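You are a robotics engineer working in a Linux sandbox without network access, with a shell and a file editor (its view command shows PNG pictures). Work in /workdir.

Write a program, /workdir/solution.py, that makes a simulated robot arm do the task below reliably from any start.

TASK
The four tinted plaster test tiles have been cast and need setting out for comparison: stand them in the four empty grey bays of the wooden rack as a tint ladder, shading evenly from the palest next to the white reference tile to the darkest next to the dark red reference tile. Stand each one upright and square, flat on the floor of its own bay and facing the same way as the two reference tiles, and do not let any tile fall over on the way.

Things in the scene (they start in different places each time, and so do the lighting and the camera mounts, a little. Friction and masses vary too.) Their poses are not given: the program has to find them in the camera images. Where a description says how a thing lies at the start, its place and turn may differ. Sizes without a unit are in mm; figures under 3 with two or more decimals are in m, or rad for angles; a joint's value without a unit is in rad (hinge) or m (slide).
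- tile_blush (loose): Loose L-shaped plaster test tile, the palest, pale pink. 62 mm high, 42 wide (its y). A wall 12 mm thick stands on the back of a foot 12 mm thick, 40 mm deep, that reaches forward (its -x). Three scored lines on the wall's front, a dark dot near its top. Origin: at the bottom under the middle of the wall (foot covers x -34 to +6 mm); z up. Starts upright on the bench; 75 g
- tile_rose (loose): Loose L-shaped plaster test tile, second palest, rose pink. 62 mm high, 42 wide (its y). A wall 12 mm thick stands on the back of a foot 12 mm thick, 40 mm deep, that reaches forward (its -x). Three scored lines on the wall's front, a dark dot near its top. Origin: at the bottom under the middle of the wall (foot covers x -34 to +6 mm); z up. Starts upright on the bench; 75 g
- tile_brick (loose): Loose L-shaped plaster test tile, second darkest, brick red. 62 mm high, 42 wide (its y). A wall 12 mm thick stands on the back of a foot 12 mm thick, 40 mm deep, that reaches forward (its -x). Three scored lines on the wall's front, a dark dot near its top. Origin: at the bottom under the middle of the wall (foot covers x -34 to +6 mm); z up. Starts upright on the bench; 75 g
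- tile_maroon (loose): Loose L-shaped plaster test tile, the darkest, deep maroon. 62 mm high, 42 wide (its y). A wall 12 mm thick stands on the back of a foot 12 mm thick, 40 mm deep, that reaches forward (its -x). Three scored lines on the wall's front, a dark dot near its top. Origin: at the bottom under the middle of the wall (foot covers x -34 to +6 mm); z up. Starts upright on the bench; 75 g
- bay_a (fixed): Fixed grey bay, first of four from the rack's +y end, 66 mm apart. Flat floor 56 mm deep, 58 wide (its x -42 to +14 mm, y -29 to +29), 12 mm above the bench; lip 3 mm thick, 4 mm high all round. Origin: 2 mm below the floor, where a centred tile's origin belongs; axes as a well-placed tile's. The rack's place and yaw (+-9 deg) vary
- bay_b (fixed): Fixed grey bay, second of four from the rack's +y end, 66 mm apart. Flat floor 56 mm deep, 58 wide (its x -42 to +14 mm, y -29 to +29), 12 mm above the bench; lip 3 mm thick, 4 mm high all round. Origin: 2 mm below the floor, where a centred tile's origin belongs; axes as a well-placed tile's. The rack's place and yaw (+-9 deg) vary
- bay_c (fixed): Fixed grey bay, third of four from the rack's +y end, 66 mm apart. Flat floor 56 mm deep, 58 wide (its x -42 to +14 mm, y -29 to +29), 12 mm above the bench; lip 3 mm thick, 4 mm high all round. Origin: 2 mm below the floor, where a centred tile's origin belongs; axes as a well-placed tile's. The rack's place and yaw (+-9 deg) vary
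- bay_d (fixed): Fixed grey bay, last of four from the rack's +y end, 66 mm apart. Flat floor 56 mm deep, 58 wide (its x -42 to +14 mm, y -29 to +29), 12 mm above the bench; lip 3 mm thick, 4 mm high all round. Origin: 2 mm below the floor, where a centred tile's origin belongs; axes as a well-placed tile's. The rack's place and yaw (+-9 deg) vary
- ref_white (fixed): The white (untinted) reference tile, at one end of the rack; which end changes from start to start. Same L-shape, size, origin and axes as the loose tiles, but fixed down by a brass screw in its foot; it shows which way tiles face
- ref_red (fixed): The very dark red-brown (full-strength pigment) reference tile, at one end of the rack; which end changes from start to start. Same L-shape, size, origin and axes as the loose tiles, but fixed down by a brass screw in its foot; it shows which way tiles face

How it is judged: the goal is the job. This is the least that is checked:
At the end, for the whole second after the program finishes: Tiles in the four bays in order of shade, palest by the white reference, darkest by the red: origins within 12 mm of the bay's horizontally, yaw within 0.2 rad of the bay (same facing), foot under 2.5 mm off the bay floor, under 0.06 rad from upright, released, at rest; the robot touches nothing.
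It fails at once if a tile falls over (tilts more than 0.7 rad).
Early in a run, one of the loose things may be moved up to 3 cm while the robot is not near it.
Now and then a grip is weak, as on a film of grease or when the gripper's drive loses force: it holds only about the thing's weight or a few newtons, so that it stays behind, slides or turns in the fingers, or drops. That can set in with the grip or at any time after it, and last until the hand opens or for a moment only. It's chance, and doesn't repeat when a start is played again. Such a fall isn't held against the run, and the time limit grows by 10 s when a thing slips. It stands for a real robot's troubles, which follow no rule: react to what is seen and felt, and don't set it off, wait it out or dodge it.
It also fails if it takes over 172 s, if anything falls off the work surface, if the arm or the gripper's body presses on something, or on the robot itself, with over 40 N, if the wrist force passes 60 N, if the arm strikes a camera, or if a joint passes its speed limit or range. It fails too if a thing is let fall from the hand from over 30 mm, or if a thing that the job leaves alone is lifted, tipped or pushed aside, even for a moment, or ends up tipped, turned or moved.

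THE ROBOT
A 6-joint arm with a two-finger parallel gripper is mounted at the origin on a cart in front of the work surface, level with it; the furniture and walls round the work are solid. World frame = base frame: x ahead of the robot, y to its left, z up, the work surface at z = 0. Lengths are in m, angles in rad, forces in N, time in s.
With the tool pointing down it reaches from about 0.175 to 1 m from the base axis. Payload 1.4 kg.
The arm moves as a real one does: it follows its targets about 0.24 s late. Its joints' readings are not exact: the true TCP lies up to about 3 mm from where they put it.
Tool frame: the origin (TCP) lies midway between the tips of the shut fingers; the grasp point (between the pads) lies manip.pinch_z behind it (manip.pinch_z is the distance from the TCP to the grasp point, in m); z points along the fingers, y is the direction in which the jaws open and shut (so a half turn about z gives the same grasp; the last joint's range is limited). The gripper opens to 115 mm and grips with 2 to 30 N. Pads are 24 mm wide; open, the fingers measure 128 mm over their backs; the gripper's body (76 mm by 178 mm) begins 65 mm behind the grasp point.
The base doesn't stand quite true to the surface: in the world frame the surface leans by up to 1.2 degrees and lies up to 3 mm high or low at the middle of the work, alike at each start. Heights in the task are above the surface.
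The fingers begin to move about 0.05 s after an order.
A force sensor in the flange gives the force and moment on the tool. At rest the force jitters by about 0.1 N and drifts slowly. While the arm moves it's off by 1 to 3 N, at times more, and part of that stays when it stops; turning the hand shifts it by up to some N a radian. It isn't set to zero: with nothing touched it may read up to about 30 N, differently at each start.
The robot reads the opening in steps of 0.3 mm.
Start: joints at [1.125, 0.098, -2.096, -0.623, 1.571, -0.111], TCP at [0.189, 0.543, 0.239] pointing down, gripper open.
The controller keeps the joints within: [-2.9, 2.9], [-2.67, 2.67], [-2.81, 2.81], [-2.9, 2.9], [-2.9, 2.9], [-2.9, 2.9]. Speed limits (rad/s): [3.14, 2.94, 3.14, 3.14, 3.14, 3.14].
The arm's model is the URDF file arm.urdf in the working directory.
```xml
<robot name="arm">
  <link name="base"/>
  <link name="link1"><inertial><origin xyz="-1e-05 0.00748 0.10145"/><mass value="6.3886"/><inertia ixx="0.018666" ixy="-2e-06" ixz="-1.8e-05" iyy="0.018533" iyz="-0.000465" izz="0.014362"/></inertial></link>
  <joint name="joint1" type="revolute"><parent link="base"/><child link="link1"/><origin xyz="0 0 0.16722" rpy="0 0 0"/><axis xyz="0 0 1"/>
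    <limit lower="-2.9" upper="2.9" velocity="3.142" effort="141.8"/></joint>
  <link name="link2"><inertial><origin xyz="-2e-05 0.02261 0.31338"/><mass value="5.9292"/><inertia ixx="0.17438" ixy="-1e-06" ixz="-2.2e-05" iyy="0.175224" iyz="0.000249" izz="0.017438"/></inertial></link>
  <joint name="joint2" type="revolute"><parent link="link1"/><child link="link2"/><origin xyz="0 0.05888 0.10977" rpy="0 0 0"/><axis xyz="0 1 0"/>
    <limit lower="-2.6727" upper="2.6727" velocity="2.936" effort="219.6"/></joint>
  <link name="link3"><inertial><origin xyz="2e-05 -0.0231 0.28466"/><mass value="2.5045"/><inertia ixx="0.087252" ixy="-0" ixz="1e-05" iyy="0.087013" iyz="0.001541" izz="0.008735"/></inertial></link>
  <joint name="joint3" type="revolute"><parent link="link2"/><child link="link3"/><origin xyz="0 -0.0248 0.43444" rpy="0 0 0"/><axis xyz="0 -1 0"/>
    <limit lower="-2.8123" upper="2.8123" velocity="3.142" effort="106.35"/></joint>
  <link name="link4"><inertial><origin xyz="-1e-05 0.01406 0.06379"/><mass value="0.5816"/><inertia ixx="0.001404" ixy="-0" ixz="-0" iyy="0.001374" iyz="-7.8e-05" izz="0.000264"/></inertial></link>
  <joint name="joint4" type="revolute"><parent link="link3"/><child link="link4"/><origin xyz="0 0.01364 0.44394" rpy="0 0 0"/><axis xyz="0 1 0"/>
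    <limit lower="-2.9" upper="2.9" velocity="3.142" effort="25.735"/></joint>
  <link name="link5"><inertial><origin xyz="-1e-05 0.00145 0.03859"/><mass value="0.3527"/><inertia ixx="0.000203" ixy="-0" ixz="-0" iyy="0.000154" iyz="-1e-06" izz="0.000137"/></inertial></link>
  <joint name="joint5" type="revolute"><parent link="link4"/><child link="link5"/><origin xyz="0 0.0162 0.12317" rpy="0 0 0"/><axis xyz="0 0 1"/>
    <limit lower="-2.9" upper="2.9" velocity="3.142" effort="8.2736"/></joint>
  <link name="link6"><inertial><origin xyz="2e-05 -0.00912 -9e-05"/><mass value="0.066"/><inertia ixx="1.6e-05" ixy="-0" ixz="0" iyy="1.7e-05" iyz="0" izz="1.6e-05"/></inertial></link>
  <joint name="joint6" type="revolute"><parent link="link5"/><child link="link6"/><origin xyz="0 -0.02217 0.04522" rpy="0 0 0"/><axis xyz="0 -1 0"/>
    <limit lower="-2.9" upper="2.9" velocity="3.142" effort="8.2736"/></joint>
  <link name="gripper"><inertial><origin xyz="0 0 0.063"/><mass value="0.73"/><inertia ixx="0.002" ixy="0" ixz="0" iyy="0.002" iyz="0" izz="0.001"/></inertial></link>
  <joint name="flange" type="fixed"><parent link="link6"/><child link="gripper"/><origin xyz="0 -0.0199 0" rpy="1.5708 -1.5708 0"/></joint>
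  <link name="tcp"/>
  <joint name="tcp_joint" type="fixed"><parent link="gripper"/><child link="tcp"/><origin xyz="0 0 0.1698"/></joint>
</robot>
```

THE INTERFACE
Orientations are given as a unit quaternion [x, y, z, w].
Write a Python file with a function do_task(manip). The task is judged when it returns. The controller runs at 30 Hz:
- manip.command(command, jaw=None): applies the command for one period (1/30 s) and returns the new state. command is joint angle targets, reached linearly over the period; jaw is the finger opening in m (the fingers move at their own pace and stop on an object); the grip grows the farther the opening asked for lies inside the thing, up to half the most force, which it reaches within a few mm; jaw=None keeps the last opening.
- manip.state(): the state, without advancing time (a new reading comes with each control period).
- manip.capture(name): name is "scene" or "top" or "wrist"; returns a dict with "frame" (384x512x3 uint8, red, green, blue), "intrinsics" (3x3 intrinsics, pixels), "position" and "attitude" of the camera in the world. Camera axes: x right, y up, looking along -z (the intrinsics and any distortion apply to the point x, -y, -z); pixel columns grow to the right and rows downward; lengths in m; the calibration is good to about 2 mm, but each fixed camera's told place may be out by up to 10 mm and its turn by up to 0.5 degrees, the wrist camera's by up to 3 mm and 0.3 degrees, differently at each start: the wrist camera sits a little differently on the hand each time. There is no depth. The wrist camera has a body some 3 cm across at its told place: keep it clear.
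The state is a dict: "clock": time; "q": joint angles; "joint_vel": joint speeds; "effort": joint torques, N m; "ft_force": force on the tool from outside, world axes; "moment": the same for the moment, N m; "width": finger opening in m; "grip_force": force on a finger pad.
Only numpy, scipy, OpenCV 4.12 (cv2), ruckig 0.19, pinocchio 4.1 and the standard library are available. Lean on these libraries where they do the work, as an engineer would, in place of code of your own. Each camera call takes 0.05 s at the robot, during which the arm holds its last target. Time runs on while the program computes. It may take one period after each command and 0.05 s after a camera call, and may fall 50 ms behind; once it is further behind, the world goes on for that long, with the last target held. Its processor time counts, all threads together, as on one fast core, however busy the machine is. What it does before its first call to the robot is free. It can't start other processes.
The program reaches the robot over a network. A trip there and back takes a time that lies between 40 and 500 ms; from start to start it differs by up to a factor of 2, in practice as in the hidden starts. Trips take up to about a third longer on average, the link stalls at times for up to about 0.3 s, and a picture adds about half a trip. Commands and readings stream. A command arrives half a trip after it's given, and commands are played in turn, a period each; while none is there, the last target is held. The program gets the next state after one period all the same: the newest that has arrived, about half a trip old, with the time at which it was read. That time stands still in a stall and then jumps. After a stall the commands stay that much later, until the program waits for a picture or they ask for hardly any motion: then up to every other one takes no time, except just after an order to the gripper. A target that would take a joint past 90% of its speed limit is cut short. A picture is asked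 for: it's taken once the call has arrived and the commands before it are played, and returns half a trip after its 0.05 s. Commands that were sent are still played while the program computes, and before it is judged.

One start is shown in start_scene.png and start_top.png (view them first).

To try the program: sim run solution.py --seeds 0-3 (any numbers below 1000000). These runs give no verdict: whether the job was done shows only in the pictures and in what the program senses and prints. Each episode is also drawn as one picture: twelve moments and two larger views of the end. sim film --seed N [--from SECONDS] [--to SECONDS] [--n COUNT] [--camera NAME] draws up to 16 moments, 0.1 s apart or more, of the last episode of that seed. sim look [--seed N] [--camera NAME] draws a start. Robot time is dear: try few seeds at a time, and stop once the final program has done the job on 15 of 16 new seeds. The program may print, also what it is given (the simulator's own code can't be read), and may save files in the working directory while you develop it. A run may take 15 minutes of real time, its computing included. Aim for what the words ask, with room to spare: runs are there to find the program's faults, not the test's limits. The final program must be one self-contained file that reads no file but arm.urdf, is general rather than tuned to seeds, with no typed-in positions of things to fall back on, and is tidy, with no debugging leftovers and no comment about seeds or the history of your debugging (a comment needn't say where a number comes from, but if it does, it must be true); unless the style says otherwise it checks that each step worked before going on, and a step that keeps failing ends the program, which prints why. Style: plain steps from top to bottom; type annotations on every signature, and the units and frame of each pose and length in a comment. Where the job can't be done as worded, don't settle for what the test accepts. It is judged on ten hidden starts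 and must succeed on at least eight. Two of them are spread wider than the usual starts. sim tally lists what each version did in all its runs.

```bash
cd /workdir; ls -la; sim --help; nproc; python3 --version
```

View /workdir/start_scene.png

View /workdir/start_top.png

```text
total 656
drwxr-xr-x  3 agent agent   4096 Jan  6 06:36 .
drwxr-xr-x 23 root  root    4096 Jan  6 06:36 ..
-rw-r--r--  1 agent agent   3050 Jan  1  1970 arm.urdf
drwxr-xr-x  2 agent agent   4096 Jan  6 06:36 pics
-rw-r--r--  1 agent agent 299078 Jan  1  1970 start_scene.png
-rw-r--r--  1 agent agent 350444 Jan  1  1970 start_top.png
usage: sim [-h] {run,look,film,tally} ...

positional arguments:
  {run,look,film,tally}

options:
  -h, --help            show this help message and exit
4
Python 3.13.15
```

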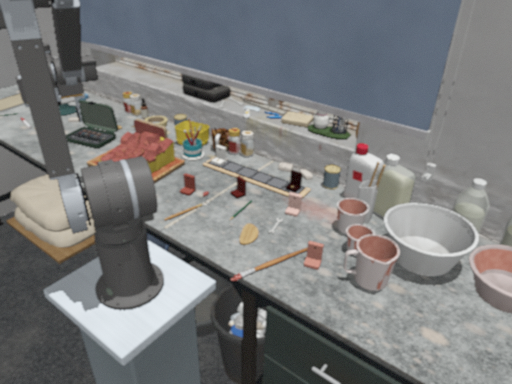

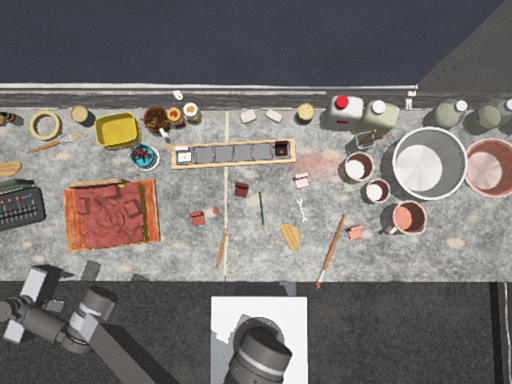

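```bash
cd /workdir; sim run --help; sim look --help; sim film --help; sim tally; ls pics; python3 -c "import cv2,numpy,scipy,pinocchio,ruckig;print(cv2.__version__)"; python3 -c "import matplotlib"; sim look --seed 1; ls pics
```

```bash
cd /workdir; python3 -c "
import cv2
a=cv2.imread('start_top.png');print(a.shape)
cv2.imwrite('/tmp/a.png',cv2.resize(a[90:300,130:440],None,fx=4,fy=4,interpolation=cv2.INTER_CUBIC))
a=cv2.imread('start_scene.png')
cv2.imwrite('/tmp/b.png',cv2.resize(a[110:300,140:420],None,fx=4,fy=4,interpolation=cv2.INTER_CUBIC))"
```

View /tmp/a.png

View /tmp/b.png

```text
usage: sim run [-h] [--seeds SEEDS] [--film] program

positional arguments:
  program

options:
  -h, --help     show this help message and exit
  --seeds SEEDS
  --film
usage: sim look [-h] [--seed SEED] [--camera CAMERA]

options:
  -h, --help       show this help message and exit
  --seed SEED
  --camera CAMERA
usage: sim film [-h] [--seed SEED] [--from START] [--to STOP] [--n N]
                [--camera CAMERA]

options:
  -h, --help       show this help message and exit
  --seed SEED
  --from START
  --to STOP
  --n N
  --camera CAMERA
no runs yet
4.12.0
picture: /workdir/pics/look_1.png
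look_1.png
Traceback (most recent call last):
  File "<string>", line 1, in <module>
    import matplotlib
ModuleNotFoundError: No module named 'matplotlib'
```

```text
(384, 512, 3)
```

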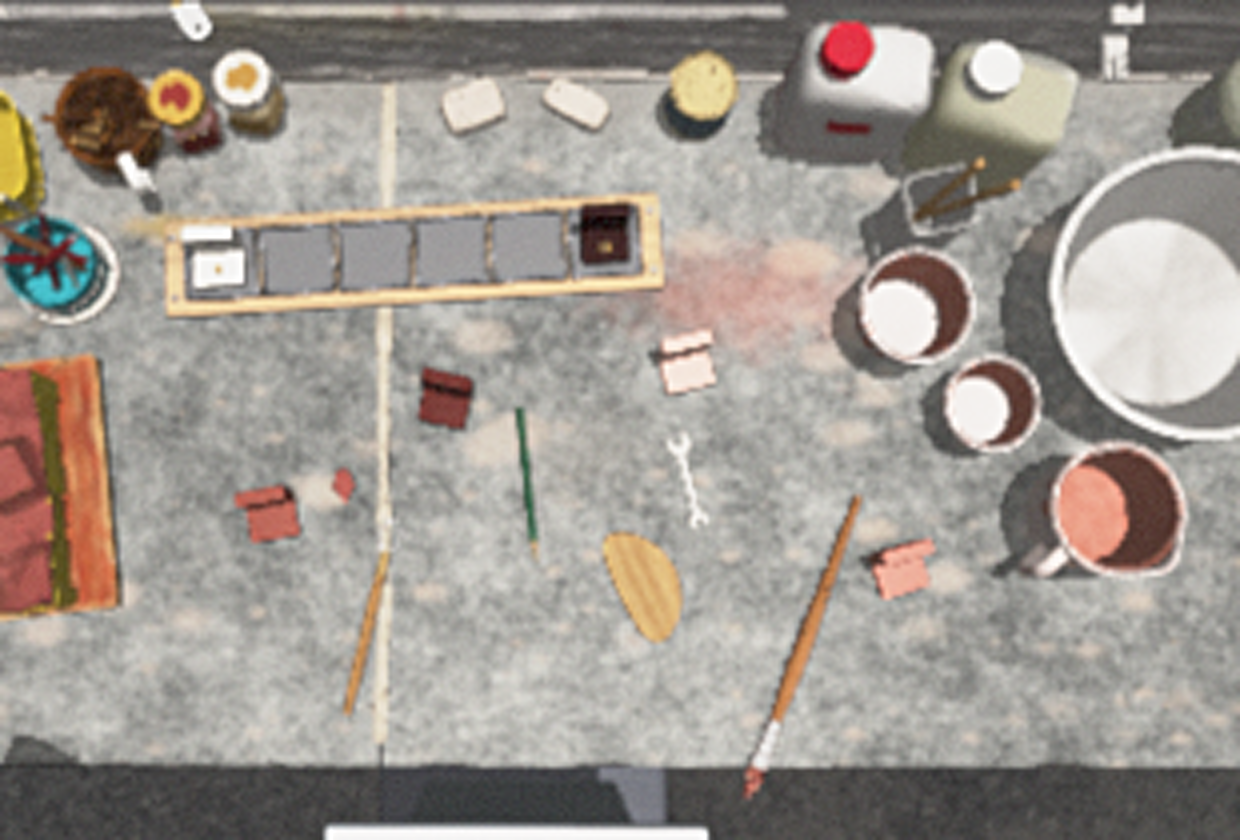

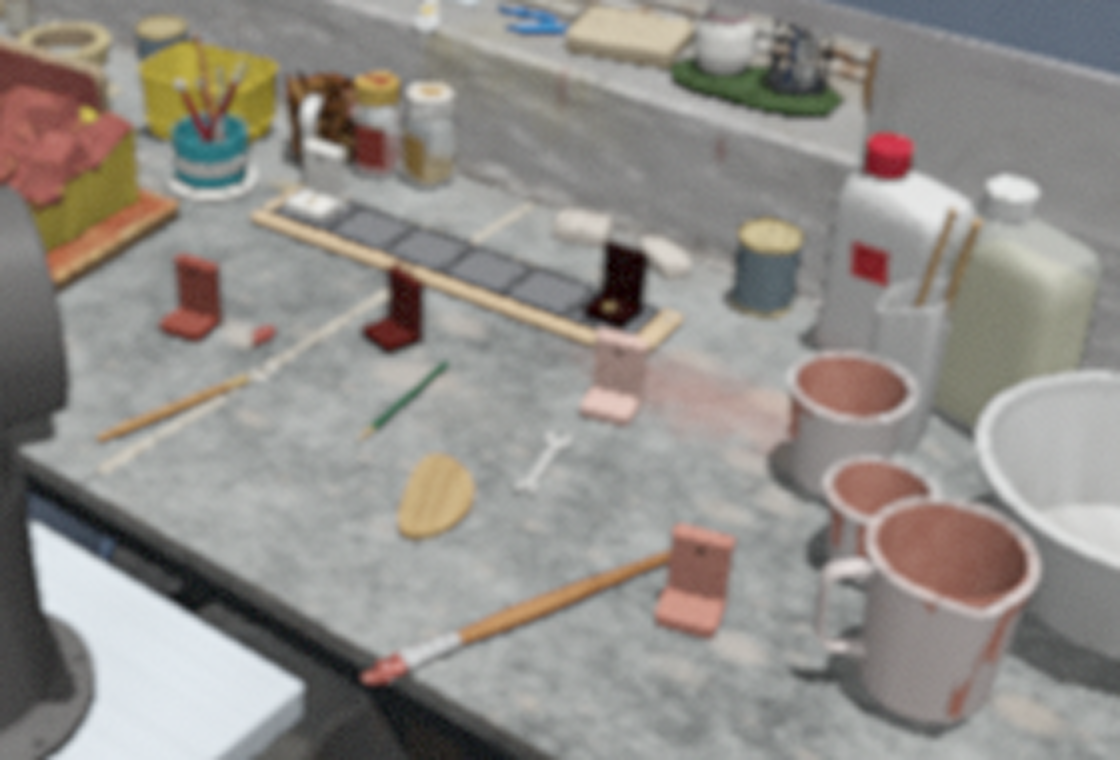

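```bash
cd /workdir; for s in 1 2 3 4 5 6 7 8; do sim look --seed $s --camera top; cp pics/look_$s*.png /tmp/; done; sim look --seed 1 --camera wrist; ls pics; file pics/* || python3 -c "
import cv2,glob
for f in glob.glob('pics/*'): print(f,cv2.imread(f).shape)"
```

```text
picture: /workdir/pics/look_2.png
picture: /workdir/pics/look_3.png
picture: /workdir/pics/look_4.png
picture: /workdir/pics/look_5.png
picture: /workdir/pics/look_6.png
picture: /workdir/pics/look_7.png
picture: /workdir/pics/look_8.png
picture: /workdir/pics/look_9.png
picture: /workdir/pics/look_10.png
look_1.png
look_10.png
look_2.png
look_3.png
look_4.png
look_5.png
look_6.png
look_7.png
look_8.png
look_9.png
pics/look_5.png (384, 512, 3)
pics/look_10.png (384, 512, 3)
pics/look_8.png (384, 512, 3)
pics/look_9.png (384, 512, 3)
pics/look_4.png (384, 512, 3)
pics/look_3.png (384, 512, 3)
pics/look_6.png (384, 512, 3)
pics/look_7.png (384, 512, 3)
pics/look_1.png (384, 512, 3)
pics/look_2.png (384, 512, 3)
bash: file: command not found
```

```bash
cd /workdir; python3 -c "
import cv2,numpy as np
ims=[cv2.resize(cv2.imread(f'pics/look_{i}.png')[70:310,100:460],None,fx=2,fy=2,interpolation=cv2.INTER_CUBIC) for i in range(2,10)]
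cv2.imwrite('/tmp/a.png',np.vstack([np.hstack(ims[i:i+2]) for i in (0,2,4,6)]))"
```

View /tmp/a.png

View /workdir/pics/look_10.png

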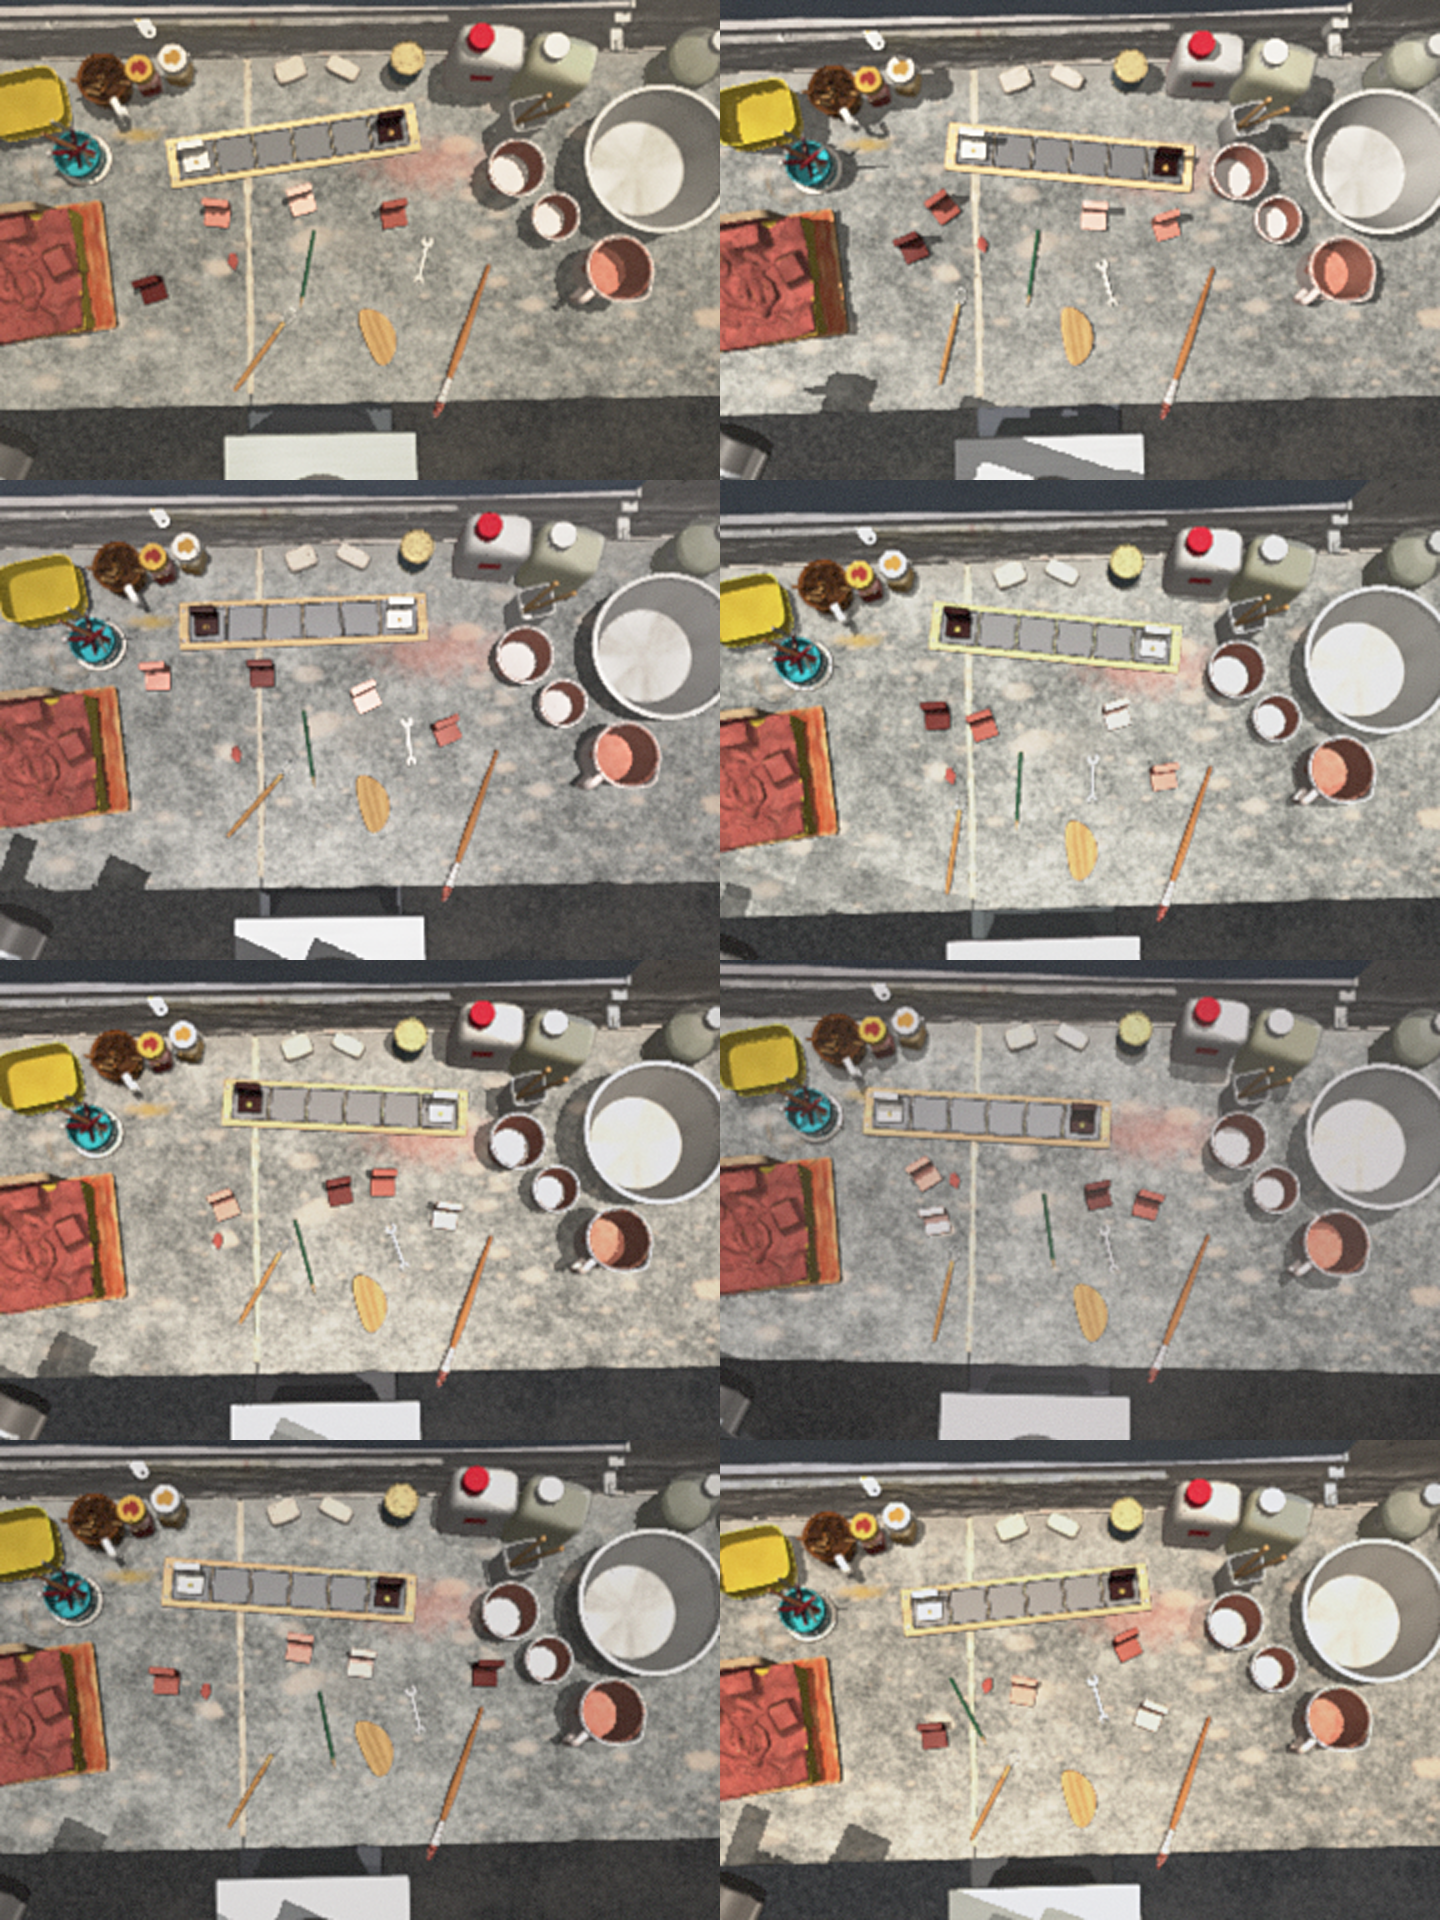

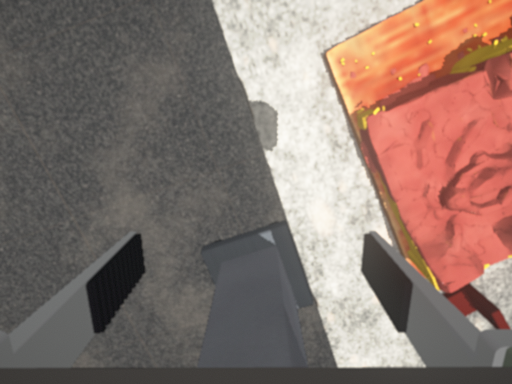

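```bash
cd /workdir; mkdir -p dev data; cat > dev/p0.py <<'E'
import numpy as np, pinocchio as pin, pickle
from scipy.spatial.transform import Rotation as R
np.set_printoptions(precision=4,suppress=True)
def do_task(manip):
    m=pin.buildModelFromUrdf('arm.urdf');d=m.createData();f=m.getFrameId('tcp')
    s=manip.state();print(s,manip.pinch_z,[a for a in dir(manip) if a[0]!='_'])
    pin.framesForwardKinematics(m,d,np.array(s['q']));T=d.oMf[f].homogeneous;print(T)
    for n in ('top','scene','wrist'):
        c=manip.capture(n);print(n,{k:v for k,v in c.items() if k!='frame'},manip.state()['clock'])
    C=np.eye(4);C[:3,:3]=R.from_quat(c['attitude']).as_matrix()@np.diag([1,-1,-1]);C[:3,3]=c['position']
    print(np.linalg.inv(T)@C)
    q=np.array(s['q'])
    for i in range(40):
        s=manip.command(q,0.05)
        print(round(s['clock'],3),s['width'],s['grip_force'],np.array(s['ft_force']))
E
sim run dev/p0.py --seeds 1
```

```text
seed 1: ran (3.89 s)
  peaks (forces smoothed over 0.04 s; joint_speed as a share of its limit): {'wrist_N': 0.02, 'joint_speed': 0.0}
  printed:
    {'clock': 0.0, 'q': array([ 1.1246,  0.0986, -2.0957, -0.6224,  1.5708, -0.1114]), 'joint_vel': array([-0.0001,  0.0002,  0.0003,  0.0002,  0.0008,  0.0004]), 'effort': array([ -0.1071, -17.9554,  15.1107,  -2.305 ,   0.0308,   0.0418]), 'ft_force': array([ 1.2017, -8.4466, -3.7296]), 'moment': array([-0.0878,  0.0344, -0.0954]), 'grip_force': 0.0, 'width': 0.115087} 0.0115 ['Unreachable', 'capture', 'command', 'pinch_z', 'state']
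    [[ 0.3286  0.9445 -0.0005  0.1889]
     [ 0.9445 -0.3286 -0.001   0.543 ]
     [-0.0011 -0.0001 -1.      0.238 ]
     [ 0.      0.      0.      1.    ]]
    top {'intrinsics': array([[399.9249,   0.    , 262.1927],
           [  0.    , 399.9249, 193.158 ],
           [  0.    ,   0.    ,   1.    ]]), 'position': array([ 0.3609, -0.0205,  1.3477]), 'attitude': array([-0.0295,  0.0195,  0.7136, -0.6997])} 0.275
    scene {'intrinsics': array([[419.9732,   0.    , 249.8812],
           [  0.    , 419.9732, 191.6042],
           [  0.    ,   0.    ,   1.    ]]), 'position': array([-0.4132, -0.7424,  0.7833]), 'attitude': array([ 0.4397, -0.2008, -0.3845,  0.7865])} 0.5917
    wrist {'intrinsics': array([[309.6703,   0.    , 261.9368],
           [  0.    , 309.6703, 193.0534],
           [  0.    ,   0.    ,   1.    ]]), 'position': array([0.2162, 0.6113, 0.3876]), 'attitude': array([-0.1354,  0.0229, -0.1652,  0.9766])} 0.9417
    [[-0.0003 -0.9626 -0.2711  0.0733]
     [ 1.     -0.0004  0.0001  0.0033]
     [-0.0002 -0.2711  0.9626 -0.1496]
     [ 0.      0.      0.      1.    ]]
    0.975 0.115087 0.0 [ 1.1594 -8.5435 -3.9593]
    1.075 0.115087 0.0 [ 1.2805 -8.2452 -3.6898]
    1.092 0.115087 0.0 [ 1.1623 -8.3078 -3.487 ]
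    1.125 0.115087 0.0 [ 1.3418 -8.3566 -3.802 ]
    1.158 0.115087 0.0 [ 0.944  -8.4301 -3.6749]
    1.208 0.115087 0.0 [ 1.2947 -8.4415 -3.9915]
    1.242 0.115087 0.0 [ 1.2672 -8.4423 -3.6709]
    1.25 0.115087 0.0 [ 1.2749 -8.6298 -3.5909]
    1.267 0.115087 0.0 [ 1.1037 -8.5824 -3.3895]
    1.3 0.113365 0.0 [ 1.1718 -8.6281 -3.7281]
    1.333 0.109634 0.0 [ 1.1064 -8.325  -3.7143]
    1.408 0.09901499999999999 0.0 [ 1.1663 -8.3548 -3.7753]
    1.442 0.094136 0.0 [ 1.1166 -8.4089 -3.6301]
    1.467 0.09011799999999999 0.0 [ 1.3126 -8.259  -3.6821]
    1.467 0.09011799999999999 0.0 [ 1.3126 -8.259  -3.6821]
    1.525 0.08093399999999999 0.0 [ 1.3322 -8.4389 -3.7489]
    1.558 0.075768 0.0 [ 0.8949 -8.5331 -3.6603]
    1.608 0.067732 0.0 [ 1.1025 -8.5301 -3.8823]
    1.642 0.062278999999999994 0.0 [ 1.3198 -8.2471 -3.7638]
    1.667 0.058547999999999996 0.0 [ 1.2981 -8.4515 -3.6678]
    1.7 0.054243 0.0 [ 1.1815 -8.3597 -3.7242]
    1.733 0.051947 0.0 [ 1.3644 -8.2534 -3.6201]
    1.775 0.050799 0.0 [ 1.2101 -8.2656 -3.7013]
    1.808 0.050511999999999994 0.0 [ 1.2306 -8.3191 -3.7401]
    1.833 0.050225 0.0 [ 1.1291 -8.5858 -3.9055]
    1.85 0.050225 0.0 [ 1.2385 -8.3343 -3.5692]
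    1.883 0.050225 0.0 [ 1.0126 -8.3711 -3.6929]
    1.925 0.049937999999999996 0.0 [ 1.1067 -8.599  -3.72  ]
    1.958 0.049937999999999996 0.0 [ 1.2316 -8.7631 -3.6701]
    1.992 0.049937999999999996 0.0 [ 1.1805 -8.2723 -3.8208]
    2.0 0.049937999999999996 0.0 [ 1.2315 -8.5331 -3.7081]
    2.033 0.049937999999999996 0.0 [ 1.3458 -8.4111 -3.671 ]
    2.067 0.049937999999999996 0.0 [ 0.8984 -8.31   -3.7083]
    2.142 0.049937999999999996 0.0 [ 1.1874 -8.1114 -3.5872]
    2.167 0.049937999999999996 0.0 [ 1.2502 -8.332  -3.6984]
    2.2 0.049937999999999996 0.0 [ 1.2153 -8.5388 -3.6409]
    2.233 0.049937999999999996 0.0 [ 1.2252 -8.5602 -3.7101]
    2.25 0.049937999999999996 0.0 [ 1.1184 -8.5327 -3.7013]
    2.283 0.049937999999999996 0.0 [ 1.3854 -8.3536 -3.7585]
    2.317 0.049937999999999996 0.0 [ 1.34   -8.1786 -3.6477]
seed 1 drawn, picture: /workdir/pics/film_1_1.png
1 run
```

```bash
cd /workdir; cat > dev/p1.py <<'E'
import numpy as np, pinocchio as pin, pickle, time, os
from scipy.spatial.transform import Rotation as R, Slerp
np.set_printoptions(precision=4,suppress=True)
m=pin.buildModelFromUrdf('arm.urdf');d=m.createData();f=m.getFrameId('tcp')
def fk(q):
    pin.framesForwardKinematics(m,d,np.array(q));return d.oMf[f].homogeneous.copy()
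def ik(T,q):
    q=q.copy()
    for i in range(50):
        e=pin.log6(pin.SE3(fk(q)).actInv(pin.SE3(T))).vector
        if np.linalg.norm(e)<1e-6:break
        J=pin.computeFrameJacobian(m,d,q,f)
        q+=np.linalg.solve(J.T@J+1e-6*np.eye(6),J.T@e)
    return q
def pose(p,yaw,tilt=0):
    T=np.eye(4);T[:3,3]=p
    T[:3,:3]=(R.from_euler('y',-tilt)*R.from_euler('z',yaw)*R.from_euler('x',np.pi)).as_matrix();return T
def do_task(manip):
    q=np.array(manip.state()['q']);out=[]
    def cap(n):
        c=dict(manip.capture(n));c['name']=n;c['state']=manip.state();c['qc']=q.copy();out.append(c)
    def move(T,dur):
        nonlocal q
        A=fk(q);sl=Slerp([0,1],R.from_matrix([A[:3,:3],T[:3,:3]]));n=int(dur*30)
        for i in range(1,n+1):
            s=i/n;s=10*s**3-15*s**4+6*s**5
            B=np.eye(4);B[:3,:3]=sl(min(s,1)).as_matrix();B[:3,3]=A[:3,3]*(1-s)+T[:3,3]*s
            q=ik(B,q);manip.command(q)
        for i in range(24): s=manip.command(q)
        print(round(s['clock'],2),q,(fk(s['q'])-T)[:3,3]*1000,s['ft_force'])
    cap('top');cap('scene')
    for p,yaw,tilt,dur in [((.33,.16,.27),0,.6,2.5),((.33,0,.27),0,.6,1.2),((.33,-.16,.27),0,.6,1.2),((.42,-.12,.22),np.pi/2,0.2,2),((.48,-.05,.16),np.pi/2,0.2,1.2),((.48,.1,.16),np.pi/2,0.,1.2),((.55,.05,.13),np.pi/2,0.,1.2)]:
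        move(pose(p,yaw,tilt),dur);cap('wrist')
    k=int(abs(out[0]['position'][0]*1e6))
    pickle.dump(out,open(f'data/p1_{k}.pkl','wb'));print(k)
E
sim run dev/p1.py --seeds 4-6; ls data
```

```text
seed 4: ran (20.04 s)
  peaks (forces smoothed over 0.04 s; joint_speed as a share of its limit): {'wrist_N': 0.71, 'joint_speed': 0.35}
  printed:
    3.77 [ 0.406  -0.5124 -2.8264 -1.3043  1.3459  0.3409] [5.6356 2.5972 9.5059] [-9.8263  3.1721 -4.7966]
    6.21 [-0.3087 -0.896  -2.9228 -1.0336  1.7432 -0.2574] [25.9266 -7.7582 75.1134] [-10.2674   3.0819  -5.3758]
    8.52 [-0.8945 -0.6863 -2.8136 -0.9611  2.0268 -0.7994] [ 0.8721 -0.5878  2.404 ] [-10.6616   3.4442  -4.8516]
    11.6 [-0.4694 -0.2314 -2.5508 -0.9275  1.6608 -2.0321] [-0.4795  0.1392 -0.4731] [-10.      -1.3161  -3.7217]
    13.88 [-0.2592  0.0762 -2.5002 -1.1991  1.6217 -1.8251] [-0.0205 -0.2423  0.4078] [-9.5948 -1.4616 -3.6832]
    16.13 [ 0.0747  0.0702 -2.3677 -0.8671  1.5708 -1.4961] [-0.0398 -0.3404 -0.027 ] [-9.6989 -1.8209 -2.8071]
    18.41 [-0.0253  0.2633 -2.2327 -0.9252  1.5708 -1.5961] [-0.0917  0.1036  0.1346] [-9.3867 -1.9856 -2.7085]
    363891
seed 5: ran (20.5 s)
  peaks (forces smoothed over 0.04 s; joint_speed as a share of its limit): {'wrist_N': 0.75, 'joint_speed': 0.35}
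  printed:
    4.03 [ 0.406  -0.5124 -2.8264 -1.3043  1.3459  0.3409] [5.6095 2.648  9.5052] [  1.3531 -11.532   -1.774 ]
    6.41 [-0.3087 -0.896  -2.9228 -1.0336  1.7432 -0.2574] [25.9376 -7.7121 75.0987] [  1.3904 -10.7641  -2.0376]
    8.73 [-0.8945 -0.6863 -2.8136 -0.9611  2.0268 -0.7994] [ 0.8766 -0.5839  2.4249] [  2.1272 -10.9417  -1.7356]
    11.95 [-0.4694 -0.2314 -2.5508 -0.9275  1.6608 -2.0321] [-1.0285  0.3423 -1.0143] [ -0.1147 -10.7635  -2.9377]
    14.23 [-0.2592  0.0762 -2.5002 -1.1991  1.6217 -1.8251] [-0.0258 -0.2282  0.3576] [  0.8169 -10.7732  -2.011 ]
    16.53 [ 0.0747  0.0702 -2.3677 -0.8671  1.5708 -1.4961] [-0.0467 -0.4819 -0.0207] [  1.919  -11.3661  -2.1537]
    18.81 [-0.0253  0.2633 -2.2327 -0.9252  1.5708 -1.5961] [-0.1086  0.1355  0.1988] [  1.42   -10.5687  -1.7953]
    339768
seed 6: ran (20.23 s)
  peaks (forces smoothed over 0.04 s; joint_speed as a share of its limit): {'wrist_N': 0.62, 'joint_speed': 0.35}
  printed:
    3.78 [ 0.406  -0.5124 -2.8264 -1.3043  1.3459  0.3409] [5.5043 2.8171 9.4953] [-2.6484  7.9958  3.2938]
    6.28 [-0.3087 -0.896  -2.9228 -1.0336  1.7432 -0.2574] [25.9314 -7.7577 75.1225] [-2.1969  8.4752  4.1535]
    8.54 [-0.8945 -0.6863 -2.8136 -0.9611  2.0268 -0.7994] [ 0.901  -0.5319  2.5167] [-2.1352  8.2167  3.8577]
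    11.7 [-0.4694 -0.2314 -2.5508 -0.9275  1.6608 -2.0321] [-0.6596  0.2019 -0.6329] [-5.334  11.8947  1.506 ]
    13.99 [-0.2592  0.0762 -2.5002 -1.1991  1.6217 -1.8251] [-0.0293 -0.2932  0.5107] [-5.6108 11.5342  1.5103]
    16.27 [ 0.0747  0.0702 -2.3677 -0.8671  1.5708 -1.4961] [-0.1067 -0.7901 -0.0656] [-5.8656 11.5699  1.4339]
    18.57 [-0.0253  0.2633 -2.2327 -0.9252  1.5708 -1.5961] [-0.1368  0.1949  0.3116] [-6.099  12.0985  1.7344]
    345803
seed 4 drawn, picture: /workdir/pics/film_4_4.png
seed 5 drawn, picture: /workdir/pics/film_4_5.png
seed 6 drawn, picture: /workdir/pics/film_4_6.png
3 run
p1_339768.pkl
p1_345803.pkl
p1_363891.pkl
```

```bash
cd /workdir; python3 -c "
import cv2,numpy as np,pickle
o=pickle.load(open('data/p1_339768.pkl','rb'))
ims=[c['frame'][...,::-1] for c in o]
cv2.imwrite('/tmp/a.png',np.vstack([np.hstack(ims[i:i+3]) for i in (0,3,6)]))
import glob
for f in glob.glob('data/p1*'):
  o=pickle.load(open(f,'rb'))
  for c in o[:3]: print(c['name'],c['intrinsics'][[0,0,1],[0,2,2]],c['position'])
"
```

View /tmp/a.png

```text
top [399.92493234 262.19274492 193.15804288] [ 0.36389133 -0.02280963  1.34244871]
scene [419.97321759 249.88124576 191.60422818] [-0.41993409 -0.73732036  0.80865647]
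wrist [309.67027288 261.93680445 193.05341991] [0.30923928 0.15812931 0.44398985]
top [399.92493234 262.19274492 193.15804288] [ 0.33976876 -0.02389673  1.37377421]
scene [419.97321759 249.88124576 191.60422818] [-0.42224858 -0.73180452  0.78429431]
wrist [309.67027288 261.93680445 193.05341991] [0.30924164 0.15813294 0.44398957]
top [399.92493234 262.19274492 193.15804288] [ 0.34580319 -0.04168461  1.37718406]
scene [419.97321759 249.88124576 191.60422818] [-0.41223007 -0.73119158  0.80942274]
wrist [309.67027288 261.93680445 193.05341991] [0.30923923 0.1581299  0.44399119]
```

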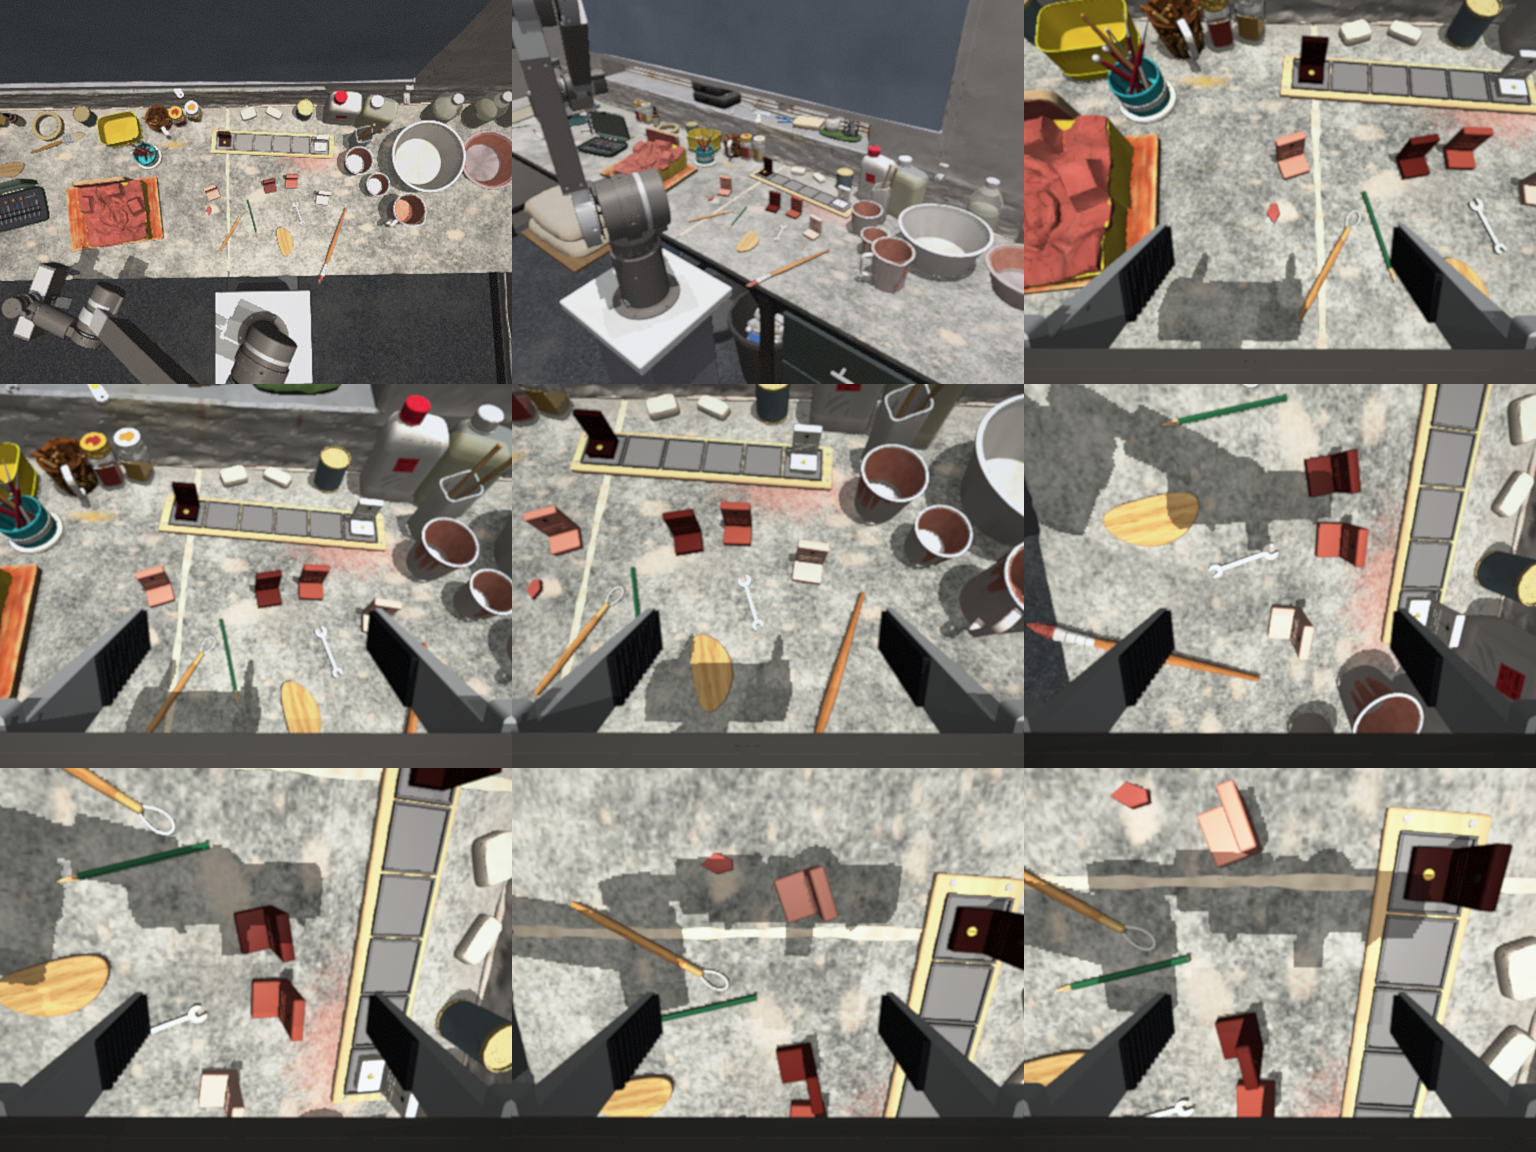

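```bash
cd /workdir; cat > dev/cal.py <<'E'
import cv2,numpy as np,pickle,glob,itertools
from scipy.spatial.transform import Rotation as R
from scipy.optimize import least_squares
np.set_printoptions(precision=4,suppress=True)
def RC(c): return R.from_quat(c['attitude']).as_matrix()@np.diag([1,-1,-1]),np.array(c['position'])
def back(c,uv,x):
    Rm,p=RC(c);K=c['intrinsics']
    n=(uv-K[:2,2])/(K[0,0]*(1+x[10]));r2=(n**2).sum(1,keepdims=True);n=n*(1+x[9]*r2)
    p=p+Rm@x[3:6];Rm=Rm@R.from_rotvec(x[6:9]).as_matrix()
    d=np.c_[n,np.ones(len(n))]@Rm.T
    nn=np.array([-x[1],-x[2],1]);t=(x[0]-x[1]*.45-nn@p)/(d@nn)
    return p+d*t[:,None]
for f in sorted(glob.glob('data/p1*')):
    o=pickle.load(open(f,'rb'))[2:]
    s=cv2.SIFT_create(contrastThreshold=0.02);F=[]
    for c in o:
        k,d=s.detectAndCompute(cv2.cvtColor(c['frame'],cv2.COLOR_RGB2GRAY),None);F.append((np.array([a.pt for a in k]),d))
    M=[];x=np.zeros(11)
    for i,j in itertools.combinations(range(len(o)),2):
        m=[a for a,b in cv2.BFMatcher().knnMatch(F[i][1],F[j][1],k=2) if a.distance<.75*b.distance]
        a=F[i][0][[z.queryIdx for z in m]];b=F[j][0][[z.trainIdx for z in m]]
        ok=np.linalg.norm(back(o[i],a,x)-back(o[j],b,x),axis=1)<.02
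        M.append((i,j,a[ok],b[ok]))
    for fix in (0,1):
      sig=np.array([.01,.05,.05,.003,.003,.003,.005,.005,.005,1,.01 if fix else 1e-6])
      def res(x): return np.concatenate([(back(o[i],a,x)-back(o[j],b,x))[:,:2].ravel()*1000 for i,j,a,b in M]+[x/sig])
      r=least_squares(res,x,loss='cauchy',x_scale=sig)
      print(f,len(r.fun)//2,np.median(abs(res(x))),np.median(abs(r.fun)),r.x)
E
python3 dev/cal.py
```

```text
data/p1_339768.pkl 6894 1.3113457481527258 0.30475956026873585 [ 0.0057  0.0003  0.0202 -0.001   0.0036 -0.0041  0.0032 -0.002  -0.0038
  0.0058 -0.    ]
data/p1_339768.pkl 6894 1.3113457481527258 0.2900362864808048 [ 0.0055  0.0012  0.0199 -0.0011  0.0035 -0.0026  0.0029 -0.0017 -0.0038
  0.005  -0.0037]
data/p1_345803.pkl 7857 1.230899761566595 0.3092151987803826 [ 0.0058 -0.0005  0.0191 -0.0014  0.0007 -0.0015  0.0046 -0.0006  0.0001
  0.0049 -0.    ]
data/p1_345803.pkl 7857 1.230899761566595 0.28519172379293245 [ 0.0056  0.0005  0.0188 -0.0016  0.0006  0.0003  0.0043 -0.0002  0.
  0.004  -0.0043]
data/p1_363891.pkl 6695 0.7417002568165243 0.3181066683869971 [ 0.0056  0.0004  0.02   -0.0003  0.0026 -0.0056  0.0045 -0.0018  0.0014
  0.0053 -0.    ]
data/p1_363891.pkl 6695 0.7417002568165243 0.29670277849358495 [ 0.0053  0.0014  0.0197 -0.0004  0.0024 -0.0038  0.0041 -0.0014  0.0014
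  0.0041 -0.0042]
```

```bash
cd /workdir; cat > dev/ortho.py <<'E'
import cv2,numpy as np,pickle,glob
exec(open('dev/cal.py').read().split('for f in sorted')[0])
o=pickle.load(open('data/p1_339768.pkl','rb'))
x=np.array([ 0.0057,0.0003,0.0202,-0.001,0.0036,-0.0041,0.0032,-0.002,-0.0038])
def ortho(c,h,x0,x1,y0,y1,res):
    Rm,p=RC(c);K=c['intrinsics']
    if c['name']=='wrist': p=p+Rm@x[3:6];Rm=Rm@R.from_rotvec(x[6:9]).as_matrix()
    X,Y=np.meshgrid(np.arange(x1,x0,-res),np.arange(y1,y0,-res),indexing='ij')
    P=np.stack([X,Y,x[0]+x[1]*(X-.45)+x[2]*Y+h],-1);u=(P-p)@Rm@K.T;u=(u[...,:2]/u[...,2:]).astype('f4')
    return cv2.remap(c['frame'][...,::-1],u,None,cv2.INTER_CUBIC)
cv2.imwrite('/tmp/a.png',np.vstack([ortho(o[i],.012,.48,.64,-.29,.21,.0004) for i in (2,4,6,8)]))
cv2.imwrite('/tmp/b.png',np.vstack([np.hstack([(ortho(o[0],h,.25,.8,-.55,.45,.0015)//2+ortho(o[3],h,.25,.8,-.55,.45,.0015)//2) for h in hh]) for hh in ((0.,.08),(.1,.12),(.15,.18))]))
E
python3 dev/ortho.py
```

View /tmp/a.png

View /tmp/b.png

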